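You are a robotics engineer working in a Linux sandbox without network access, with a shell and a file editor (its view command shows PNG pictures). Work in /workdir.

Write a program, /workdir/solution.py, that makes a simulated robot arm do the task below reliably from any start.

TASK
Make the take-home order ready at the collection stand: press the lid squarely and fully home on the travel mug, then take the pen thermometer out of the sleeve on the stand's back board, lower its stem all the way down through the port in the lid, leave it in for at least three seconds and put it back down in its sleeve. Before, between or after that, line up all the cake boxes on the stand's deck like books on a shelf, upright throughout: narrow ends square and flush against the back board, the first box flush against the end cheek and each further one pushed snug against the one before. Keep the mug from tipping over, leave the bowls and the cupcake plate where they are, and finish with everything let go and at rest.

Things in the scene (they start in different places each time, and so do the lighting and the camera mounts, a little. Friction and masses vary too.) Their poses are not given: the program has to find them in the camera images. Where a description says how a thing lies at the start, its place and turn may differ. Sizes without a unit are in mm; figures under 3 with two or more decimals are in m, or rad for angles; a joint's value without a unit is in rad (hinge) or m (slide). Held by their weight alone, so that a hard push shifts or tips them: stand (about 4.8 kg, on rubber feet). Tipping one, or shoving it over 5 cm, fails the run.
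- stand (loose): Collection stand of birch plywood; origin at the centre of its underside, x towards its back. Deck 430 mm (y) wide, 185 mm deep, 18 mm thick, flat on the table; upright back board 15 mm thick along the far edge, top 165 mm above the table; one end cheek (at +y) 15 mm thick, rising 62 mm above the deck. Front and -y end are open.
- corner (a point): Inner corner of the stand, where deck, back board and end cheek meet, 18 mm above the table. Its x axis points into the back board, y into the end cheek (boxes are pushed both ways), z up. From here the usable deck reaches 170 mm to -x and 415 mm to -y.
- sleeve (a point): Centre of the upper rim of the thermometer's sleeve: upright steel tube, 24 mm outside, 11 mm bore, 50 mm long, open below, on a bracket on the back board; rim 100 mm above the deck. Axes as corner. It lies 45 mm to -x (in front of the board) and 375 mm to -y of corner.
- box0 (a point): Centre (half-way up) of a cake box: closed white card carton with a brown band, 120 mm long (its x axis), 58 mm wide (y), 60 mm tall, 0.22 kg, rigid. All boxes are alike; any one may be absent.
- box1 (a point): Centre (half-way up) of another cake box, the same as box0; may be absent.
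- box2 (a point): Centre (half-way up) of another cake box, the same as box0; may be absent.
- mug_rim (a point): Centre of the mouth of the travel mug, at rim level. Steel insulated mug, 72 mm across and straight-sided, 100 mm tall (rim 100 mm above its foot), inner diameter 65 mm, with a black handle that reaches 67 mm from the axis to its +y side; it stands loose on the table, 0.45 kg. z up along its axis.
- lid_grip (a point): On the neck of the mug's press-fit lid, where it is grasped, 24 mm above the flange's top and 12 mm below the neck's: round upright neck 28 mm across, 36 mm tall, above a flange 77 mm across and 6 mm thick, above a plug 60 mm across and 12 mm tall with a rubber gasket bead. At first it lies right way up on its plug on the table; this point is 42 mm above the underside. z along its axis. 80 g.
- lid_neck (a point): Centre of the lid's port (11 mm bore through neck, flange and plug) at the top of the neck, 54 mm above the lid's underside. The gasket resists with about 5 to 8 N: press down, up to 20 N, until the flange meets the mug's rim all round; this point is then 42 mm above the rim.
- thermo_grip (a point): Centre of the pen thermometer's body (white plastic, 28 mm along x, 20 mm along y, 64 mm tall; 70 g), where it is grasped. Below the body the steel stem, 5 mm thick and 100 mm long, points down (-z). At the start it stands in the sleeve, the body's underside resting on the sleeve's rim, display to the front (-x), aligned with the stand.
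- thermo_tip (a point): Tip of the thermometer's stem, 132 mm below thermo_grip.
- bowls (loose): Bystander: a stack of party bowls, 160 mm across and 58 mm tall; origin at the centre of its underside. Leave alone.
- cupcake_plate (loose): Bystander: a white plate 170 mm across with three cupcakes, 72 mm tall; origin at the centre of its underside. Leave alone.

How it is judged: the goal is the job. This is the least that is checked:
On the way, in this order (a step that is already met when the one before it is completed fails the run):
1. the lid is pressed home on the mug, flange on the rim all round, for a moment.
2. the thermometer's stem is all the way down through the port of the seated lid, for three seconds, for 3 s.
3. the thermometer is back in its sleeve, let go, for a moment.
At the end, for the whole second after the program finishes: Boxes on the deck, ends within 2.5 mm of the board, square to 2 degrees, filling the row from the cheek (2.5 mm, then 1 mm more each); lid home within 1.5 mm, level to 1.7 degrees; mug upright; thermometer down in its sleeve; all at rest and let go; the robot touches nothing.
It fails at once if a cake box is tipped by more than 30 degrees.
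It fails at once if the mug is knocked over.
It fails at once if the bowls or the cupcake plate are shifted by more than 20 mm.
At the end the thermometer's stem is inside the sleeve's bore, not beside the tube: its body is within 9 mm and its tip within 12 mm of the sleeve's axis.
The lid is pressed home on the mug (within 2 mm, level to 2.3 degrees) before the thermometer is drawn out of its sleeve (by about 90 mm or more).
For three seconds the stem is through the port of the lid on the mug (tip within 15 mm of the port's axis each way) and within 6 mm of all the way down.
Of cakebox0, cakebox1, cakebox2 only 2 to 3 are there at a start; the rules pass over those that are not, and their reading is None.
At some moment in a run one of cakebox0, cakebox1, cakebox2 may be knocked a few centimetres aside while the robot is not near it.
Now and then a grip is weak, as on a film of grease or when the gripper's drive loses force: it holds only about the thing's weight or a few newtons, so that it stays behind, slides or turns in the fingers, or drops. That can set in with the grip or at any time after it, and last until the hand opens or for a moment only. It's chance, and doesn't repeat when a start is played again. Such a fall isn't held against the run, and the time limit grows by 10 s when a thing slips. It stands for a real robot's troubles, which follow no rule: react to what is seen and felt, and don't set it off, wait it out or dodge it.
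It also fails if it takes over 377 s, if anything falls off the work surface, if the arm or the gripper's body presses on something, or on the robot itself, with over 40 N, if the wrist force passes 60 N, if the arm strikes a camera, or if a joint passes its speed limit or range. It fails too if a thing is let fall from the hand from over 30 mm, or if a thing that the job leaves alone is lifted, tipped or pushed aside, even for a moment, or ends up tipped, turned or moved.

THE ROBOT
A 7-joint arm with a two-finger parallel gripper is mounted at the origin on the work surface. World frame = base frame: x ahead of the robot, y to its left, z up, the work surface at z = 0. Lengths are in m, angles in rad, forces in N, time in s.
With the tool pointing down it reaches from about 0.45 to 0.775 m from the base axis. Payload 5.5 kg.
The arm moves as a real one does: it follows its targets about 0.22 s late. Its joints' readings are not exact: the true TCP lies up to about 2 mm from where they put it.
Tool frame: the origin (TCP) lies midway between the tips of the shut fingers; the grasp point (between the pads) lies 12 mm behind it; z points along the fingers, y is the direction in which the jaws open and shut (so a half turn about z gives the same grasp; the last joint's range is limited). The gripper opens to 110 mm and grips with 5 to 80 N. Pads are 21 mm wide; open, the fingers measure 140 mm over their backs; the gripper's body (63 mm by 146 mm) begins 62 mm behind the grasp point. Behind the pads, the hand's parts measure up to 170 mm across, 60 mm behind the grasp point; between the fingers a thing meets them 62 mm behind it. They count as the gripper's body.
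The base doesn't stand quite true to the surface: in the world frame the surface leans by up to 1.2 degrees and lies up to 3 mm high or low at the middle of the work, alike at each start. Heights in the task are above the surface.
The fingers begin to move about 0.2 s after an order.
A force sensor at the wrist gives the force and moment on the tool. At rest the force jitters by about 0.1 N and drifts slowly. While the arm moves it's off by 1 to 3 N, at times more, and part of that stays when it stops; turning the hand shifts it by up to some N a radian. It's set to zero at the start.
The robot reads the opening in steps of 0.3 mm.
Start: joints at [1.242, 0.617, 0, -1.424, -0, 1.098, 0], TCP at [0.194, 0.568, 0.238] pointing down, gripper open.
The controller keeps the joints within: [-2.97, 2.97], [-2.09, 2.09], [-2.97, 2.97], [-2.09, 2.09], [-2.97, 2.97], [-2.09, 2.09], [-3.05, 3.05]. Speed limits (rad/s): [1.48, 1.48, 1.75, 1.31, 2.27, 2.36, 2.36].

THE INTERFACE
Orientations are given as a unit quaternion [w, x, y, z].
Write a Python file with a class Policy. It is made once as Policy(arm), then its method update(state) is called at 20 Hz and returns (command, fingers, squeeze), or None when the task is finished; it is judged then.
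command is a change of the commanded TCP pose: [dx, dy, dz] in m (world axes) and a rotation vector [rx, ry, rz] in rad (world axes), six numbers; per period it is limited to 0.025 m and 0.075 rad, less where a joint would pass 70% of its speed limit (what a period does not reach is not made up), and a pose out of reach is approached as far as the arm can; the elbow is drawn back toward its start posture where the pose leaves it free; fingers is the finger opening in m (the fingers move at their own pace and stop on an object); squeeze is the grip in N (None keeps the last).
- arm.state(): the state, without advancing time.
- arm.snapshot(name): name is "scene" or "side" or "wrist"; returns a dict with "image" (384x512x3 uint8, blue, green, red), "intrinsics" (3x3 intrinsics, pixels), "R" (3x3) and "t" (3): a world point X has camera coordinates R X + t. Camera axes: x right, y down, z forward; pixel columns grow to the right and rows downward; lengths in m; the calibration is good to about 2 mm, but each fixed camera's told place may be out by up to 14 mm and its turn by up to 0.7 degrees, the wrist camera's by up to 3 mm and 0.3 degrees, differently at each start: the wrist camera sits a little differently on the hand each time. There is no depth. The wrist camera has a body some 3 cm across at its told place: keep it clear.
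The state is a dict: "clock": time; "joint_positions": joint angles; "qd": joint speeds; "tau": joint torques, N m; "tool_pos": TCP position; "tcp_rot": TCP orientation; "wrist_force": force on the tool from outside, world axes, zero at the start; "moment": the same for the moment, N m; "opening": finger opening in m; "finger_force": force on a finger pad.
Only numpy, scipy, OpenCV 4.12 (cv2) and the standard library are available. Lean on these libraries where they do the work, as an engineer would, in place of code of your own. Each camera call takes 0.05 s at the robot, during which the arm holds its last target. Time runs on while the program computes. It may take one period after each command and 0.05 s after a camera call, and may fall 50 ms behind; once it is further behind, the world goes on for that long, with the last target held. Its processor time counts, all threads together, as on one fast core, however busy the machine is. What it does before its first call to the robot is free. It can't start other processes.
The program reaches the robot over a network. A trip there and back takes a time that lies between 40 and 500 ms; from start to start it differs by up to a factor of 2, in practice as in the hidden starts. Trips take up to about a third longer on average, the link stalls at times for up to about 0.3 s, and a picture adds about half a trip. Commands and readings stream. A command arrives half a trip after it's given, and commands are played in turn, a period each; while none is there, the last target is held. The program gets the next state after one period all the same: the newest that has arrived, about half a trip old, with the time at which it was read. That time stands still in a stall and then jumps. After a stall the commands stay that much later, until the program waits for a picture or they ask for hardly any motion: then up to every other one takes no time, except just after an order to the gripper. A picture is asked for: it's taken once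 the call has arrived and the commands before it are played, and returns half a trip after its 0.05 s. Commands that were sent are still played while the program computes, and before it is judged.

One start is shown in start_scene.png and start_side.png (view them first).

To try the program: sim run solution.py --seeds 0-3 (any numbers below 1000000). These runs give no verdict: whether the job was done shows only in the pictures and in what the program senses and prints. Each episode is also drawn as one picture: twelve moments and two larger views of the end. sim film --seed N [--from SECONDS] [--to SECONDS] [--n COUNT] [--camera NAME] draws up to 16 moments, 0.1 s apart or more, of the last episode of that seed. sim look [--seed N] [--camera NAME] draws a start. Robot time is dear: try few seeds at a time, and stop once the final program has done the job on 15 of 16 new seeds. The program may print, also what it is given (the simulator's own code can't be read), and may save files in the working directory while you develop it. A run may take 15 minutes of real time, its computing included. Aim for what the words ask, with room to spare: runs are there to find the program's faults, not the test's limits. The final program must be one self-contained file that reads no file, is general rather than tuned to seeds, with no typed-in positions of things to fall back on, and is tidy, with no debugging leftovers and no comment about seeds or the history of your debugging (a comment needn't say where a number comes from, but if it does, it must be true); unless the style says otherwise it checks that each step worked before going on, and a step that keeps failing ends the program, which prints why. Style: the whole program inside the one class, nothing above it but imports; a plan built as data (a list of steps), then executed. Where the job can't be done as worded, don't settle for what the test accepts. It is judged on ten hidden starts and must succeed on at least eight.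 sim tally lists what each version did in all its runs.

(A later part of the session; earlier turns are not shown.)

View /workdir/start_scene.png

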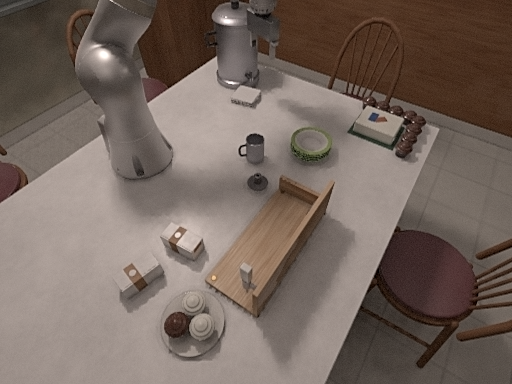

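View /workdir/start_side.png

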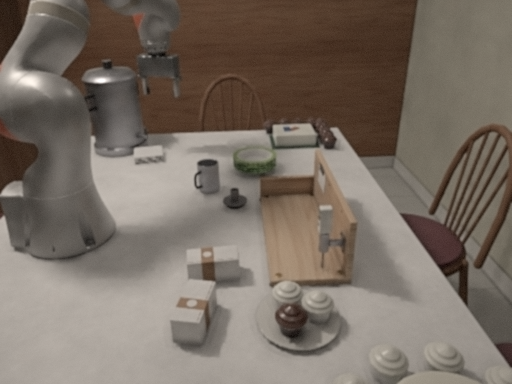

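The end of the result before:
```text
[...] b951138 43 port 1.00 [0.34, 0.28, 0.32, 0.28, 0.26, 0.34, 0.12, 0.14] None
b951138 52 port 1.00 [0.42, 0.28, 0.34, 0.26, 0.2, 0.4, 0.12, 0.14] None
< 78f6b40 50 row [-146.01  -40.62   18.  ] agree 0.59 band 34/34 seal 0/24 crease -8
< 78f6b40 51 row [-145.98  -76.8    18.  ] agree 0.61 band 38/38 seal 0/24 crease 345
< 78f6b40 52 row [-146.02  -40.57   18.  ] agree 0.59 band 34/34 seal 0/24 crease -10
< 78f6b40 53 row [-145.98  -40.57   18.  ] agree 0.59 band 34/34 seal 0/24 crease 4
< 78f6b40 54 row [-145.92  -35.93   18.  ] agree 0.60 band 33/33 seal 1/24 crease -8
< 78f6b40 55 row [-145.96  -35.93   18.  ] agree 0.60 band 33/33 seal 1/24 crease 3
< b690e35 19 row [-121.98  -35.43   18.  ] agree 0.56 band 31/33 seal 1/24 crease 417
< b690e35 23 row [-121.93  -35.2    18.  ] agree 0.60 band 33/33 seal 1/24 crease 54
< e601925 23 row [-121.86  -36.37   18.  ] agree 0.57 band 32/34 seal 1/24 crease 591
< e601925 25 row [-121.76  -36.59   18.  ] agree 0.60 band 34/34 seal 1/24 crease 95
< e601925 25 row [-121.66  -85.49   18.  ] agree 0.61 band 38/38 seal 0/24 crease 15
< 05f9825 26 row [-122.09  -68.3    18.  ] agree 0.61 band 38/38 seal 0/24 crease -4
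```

```bash
cd /workdir; grep -h -i "left alone\|shift" /tmp/bash_jobs.*/*/stdout | grep -v "^ *[0-9]*\s*#\|^version\|self\.\|shift =" | sort | uniq -c | sort -rn | head -30; awk 'length>112{print FILENAME": "FNR}' solution.py; python -m pyflakes solution.py; ls pics | head -40
```

```bash
cd /workdir; sim run solution.py --seeds 100-103
```

```text
film_18_0.png
film_1_0.png
film_23_1.png
film_23_10.png
film_23_12.png
film_23_14.png
film_23_8.png
film_24_14.png
film_26_14.png
film_26_6.png
film_29_10.png
film_29_14.png
film_29_7.png
film_30_3.png
film_32_3.png
film_32_4.png
film_34_3.png
film_34_4.png
film_36_4.png
film_36_5.png
film_38_13.png
film_38_9.png
film_39_1.png
film_40_2.png
film_41_9.png
film_42_4.png
look_1.png
look_10.png
look_11.png
look_12.png
look_13.png
look_14.png
look_15.png
look_2.png
look_3.png
look_4.png
look_5.png
look_6.png
look_7.png
look_8.png
```

```text
seed 100: ran (142.84 s, 4.62 s of it while the program computed)
  peaks (forces smoothed over 0.04 s; joint_speed as a share of its limit): {'wrist_N': 15.64, 'joint_speed': 0.46}
  printed:
    47 s: lid pressed with 15 N; seen -0.1 mm from home, 0.4 degrees from level
    115 s: row of 1: -0.4 mm from the board, +0.0 mm from snug, 0.0 degrees askew
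    141 s: row of 2: -0.3 mm from the board, +0.1 mm from snug, 0.2 degrees askew
    141 s: the order is ready
seed 101: ran (159.39 s, 5.53 s of it while the program computed)
  peaks (forces smoothed over 0.04 s; joint_speed as a share of its limit): {'wrist_N': 15.14, 'joint_speed': 0.48}
  printed:
    41 s: lid pressed with 15 N; seen +0.8 mm from home, 0.4 degrees from level
    105 s: row of 1: -0.1 mm from the board, +0.1 mm from snug, 0.1 degrees askew
    131 s: row of 2: -0.0 mm from the board, +0.3 mm from snug, 0.1 degrees askew
    157 s: row of 3: -0.1 mm from the board, +0.6 mm from snug, 0.1 degrees askew
    158 s: the order is ready
seed 102: ran (138.07 s, 4.51 s of it while the program computed)
  peaks (forces smoothed over 0.04 s; joint_speed as a share of its limit): {'wrist_N': 16.49, 'joint_speed': 0.47}
  printed:
    43 s: lid pressed with 17 N; seen -0.8 mm from home, 0.2 degrees from level
    110 s: row of 1: -0.2 mm from the board, -0.0 mm from snug, 0.0 degrees askew
    136 s: row of 2: -0.3 mm from the board, +0.1 mm from snug, 0.2 degrees askew
    137 s: the order is ready
seed 103: ran (175.62 s, 5.28 s of it while the program computed)
  peaks (forces smoothed over 0.04 s; joint_speed as a share of its limit): {'wrist_N': 16.73, 'joint_speed': 0.46}
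  printed:
    49 s: lid pressed with 16 N; seen +0.1 mm from home, 0.8 degrees from level
    117 s: row of 1: -0.2 mm from the board, +0.1 mm from snug, 0.1 degrees askew
    146 s: row of 2: -0.1 mm from the board, +0.1 mm from snug, 0.1 degrees askew
    173 s: row of 3: -0.2 mm from the board, +0.3 mm from snug, 0.1 degrees askew
    174 s: the order is ready
seed 100 drawn, picture: /workdir/pics/film_46_100.png
seed 101 drawn, picture: /workdir/pics/film_46_101.png
seed 102 drawn, picture: /workdir/pics/film_46_102.png
seed 103 drawn, picture: /workdir/pics/film_46_103.png
4 run
```

View /workdir/pics/film_46_100.png

View /workdir/pics/film_46_101.png

View /workdir/pics/film_46_102.png

View /workdir/pics/film_46_103.png

```bash
cd /workdir; grep -h -B1 "peaks" /tmp/bash_jobs.*/*/stdout | grep -A1 "^seed" | cut -c1-220 | tail -70; sim tally | tail -4
```

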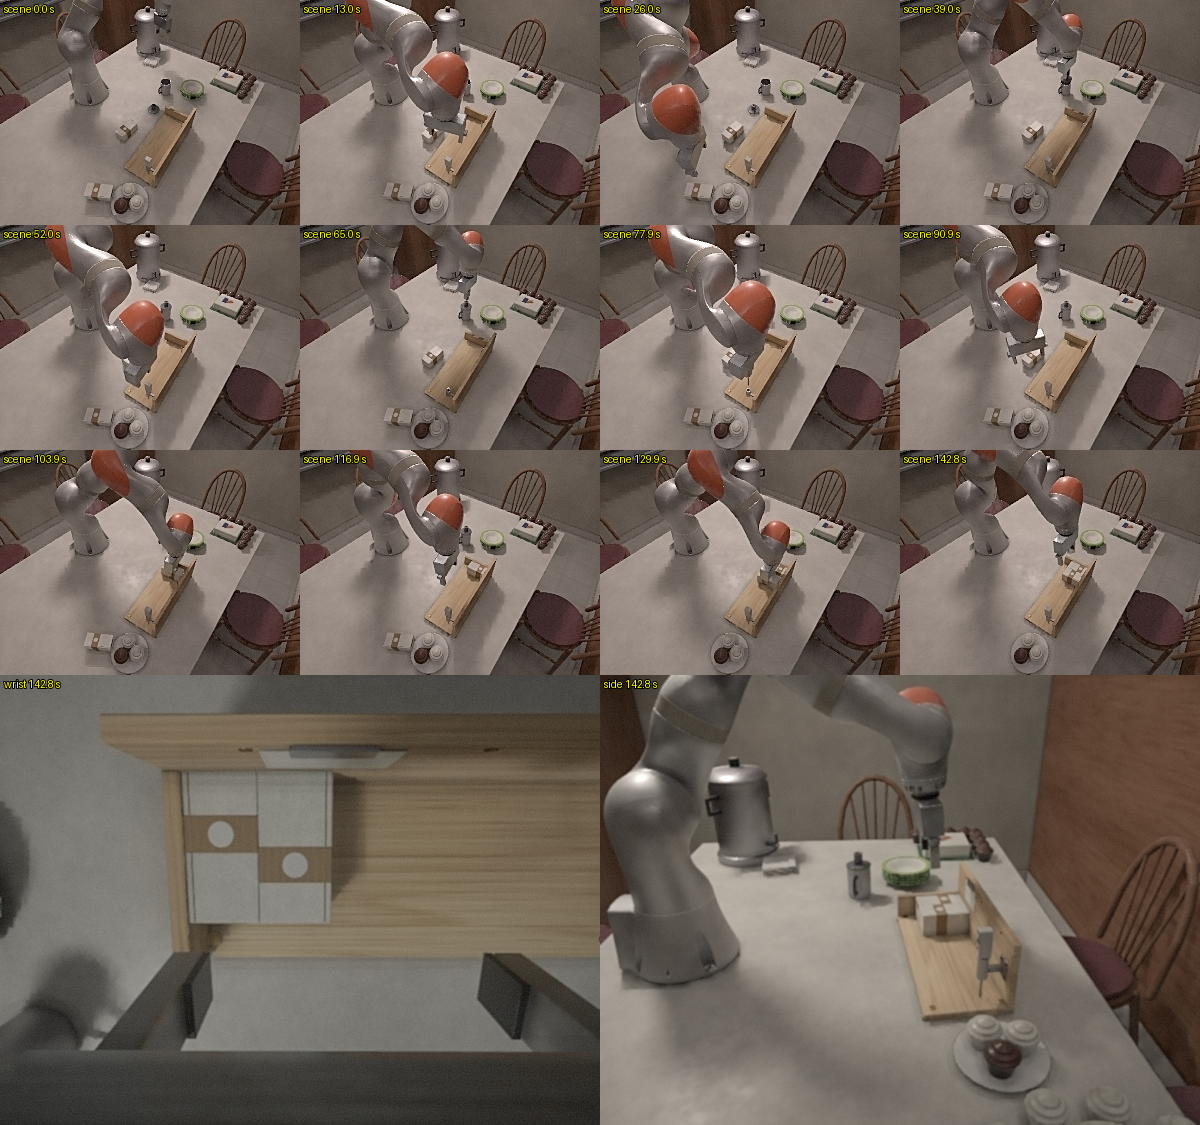

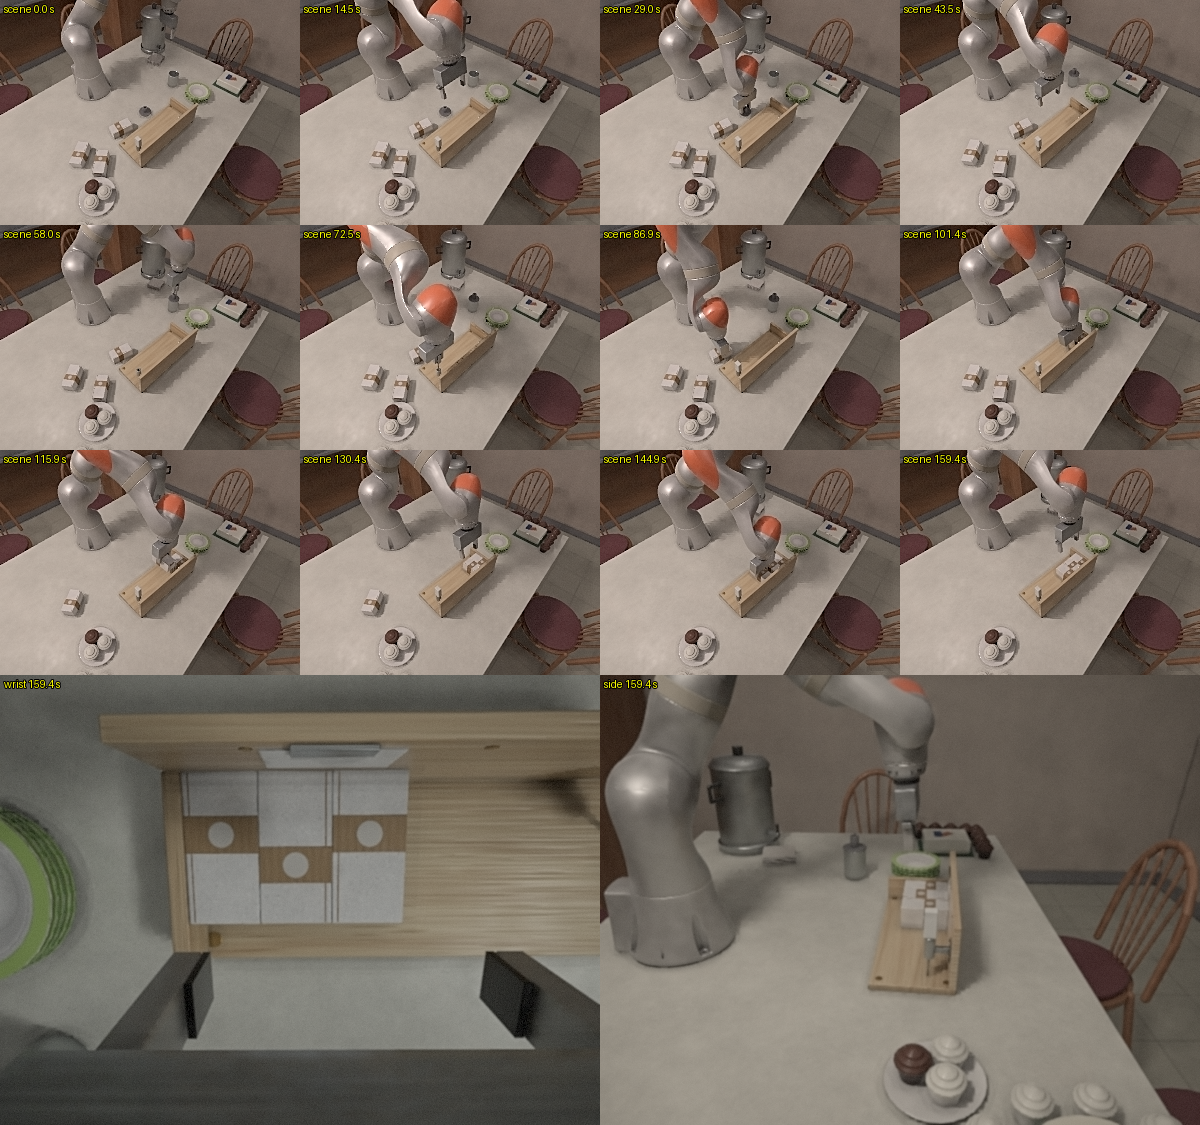

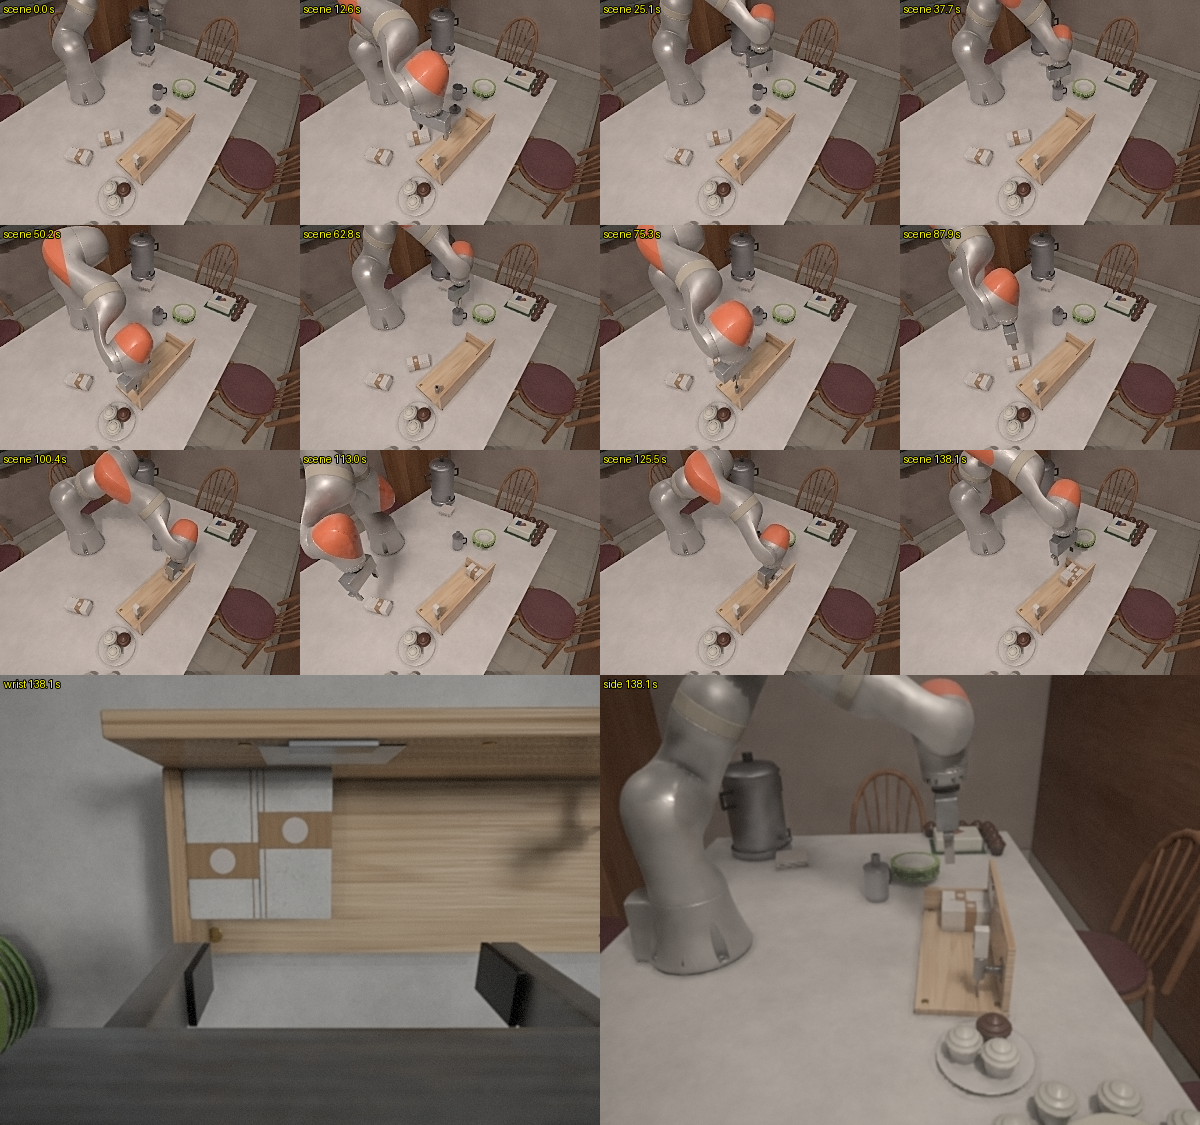

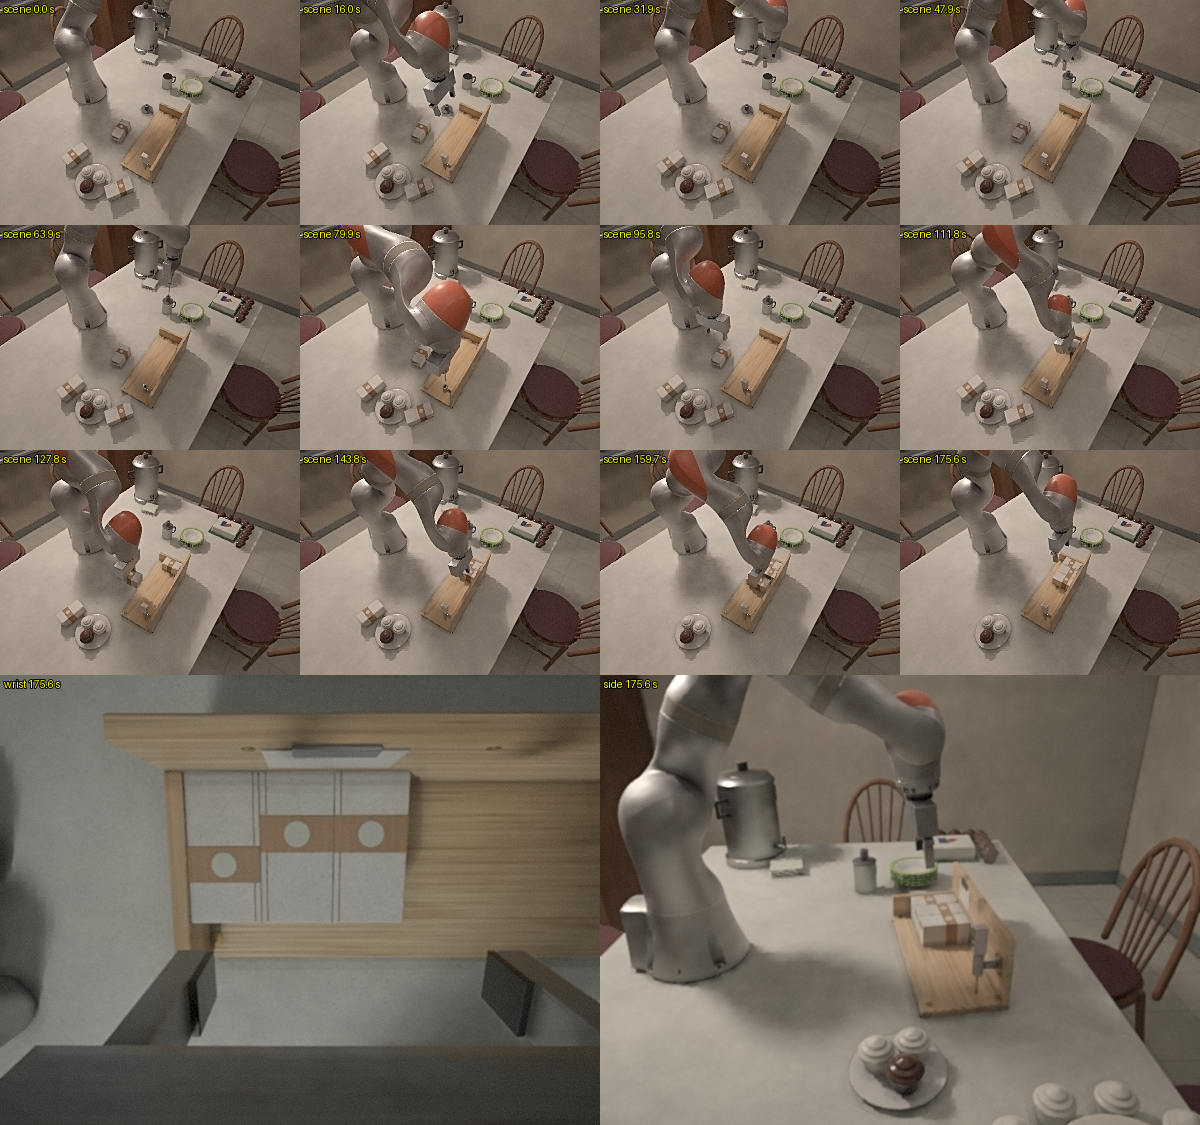

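```text
version 9, dev/inj.py: 10 runs, on seeds 2-5,9,13; peak wrist force 18 N, highest fall 348 mm, largest shift of a thing to be left alone 15 mm
version 10, dev/gain.py: 1 runs, on seeds 1; peak wrist force 2 N, highest fall 0 mm, largest shift of a thing to be left alone 0 mm
version 11, dev/dbg.py: 1 runs, on seeds 9; peak wrist force 16 N, highest fall 0 mm, largest shift of a thing to be left alone 0 mm
version 12, solution.py as it stands: 4 runs, on seeds 100-103; peak wrist force 17 N, highest fall 0 mm, largest shift of a thing to be left alone 0 mm
```

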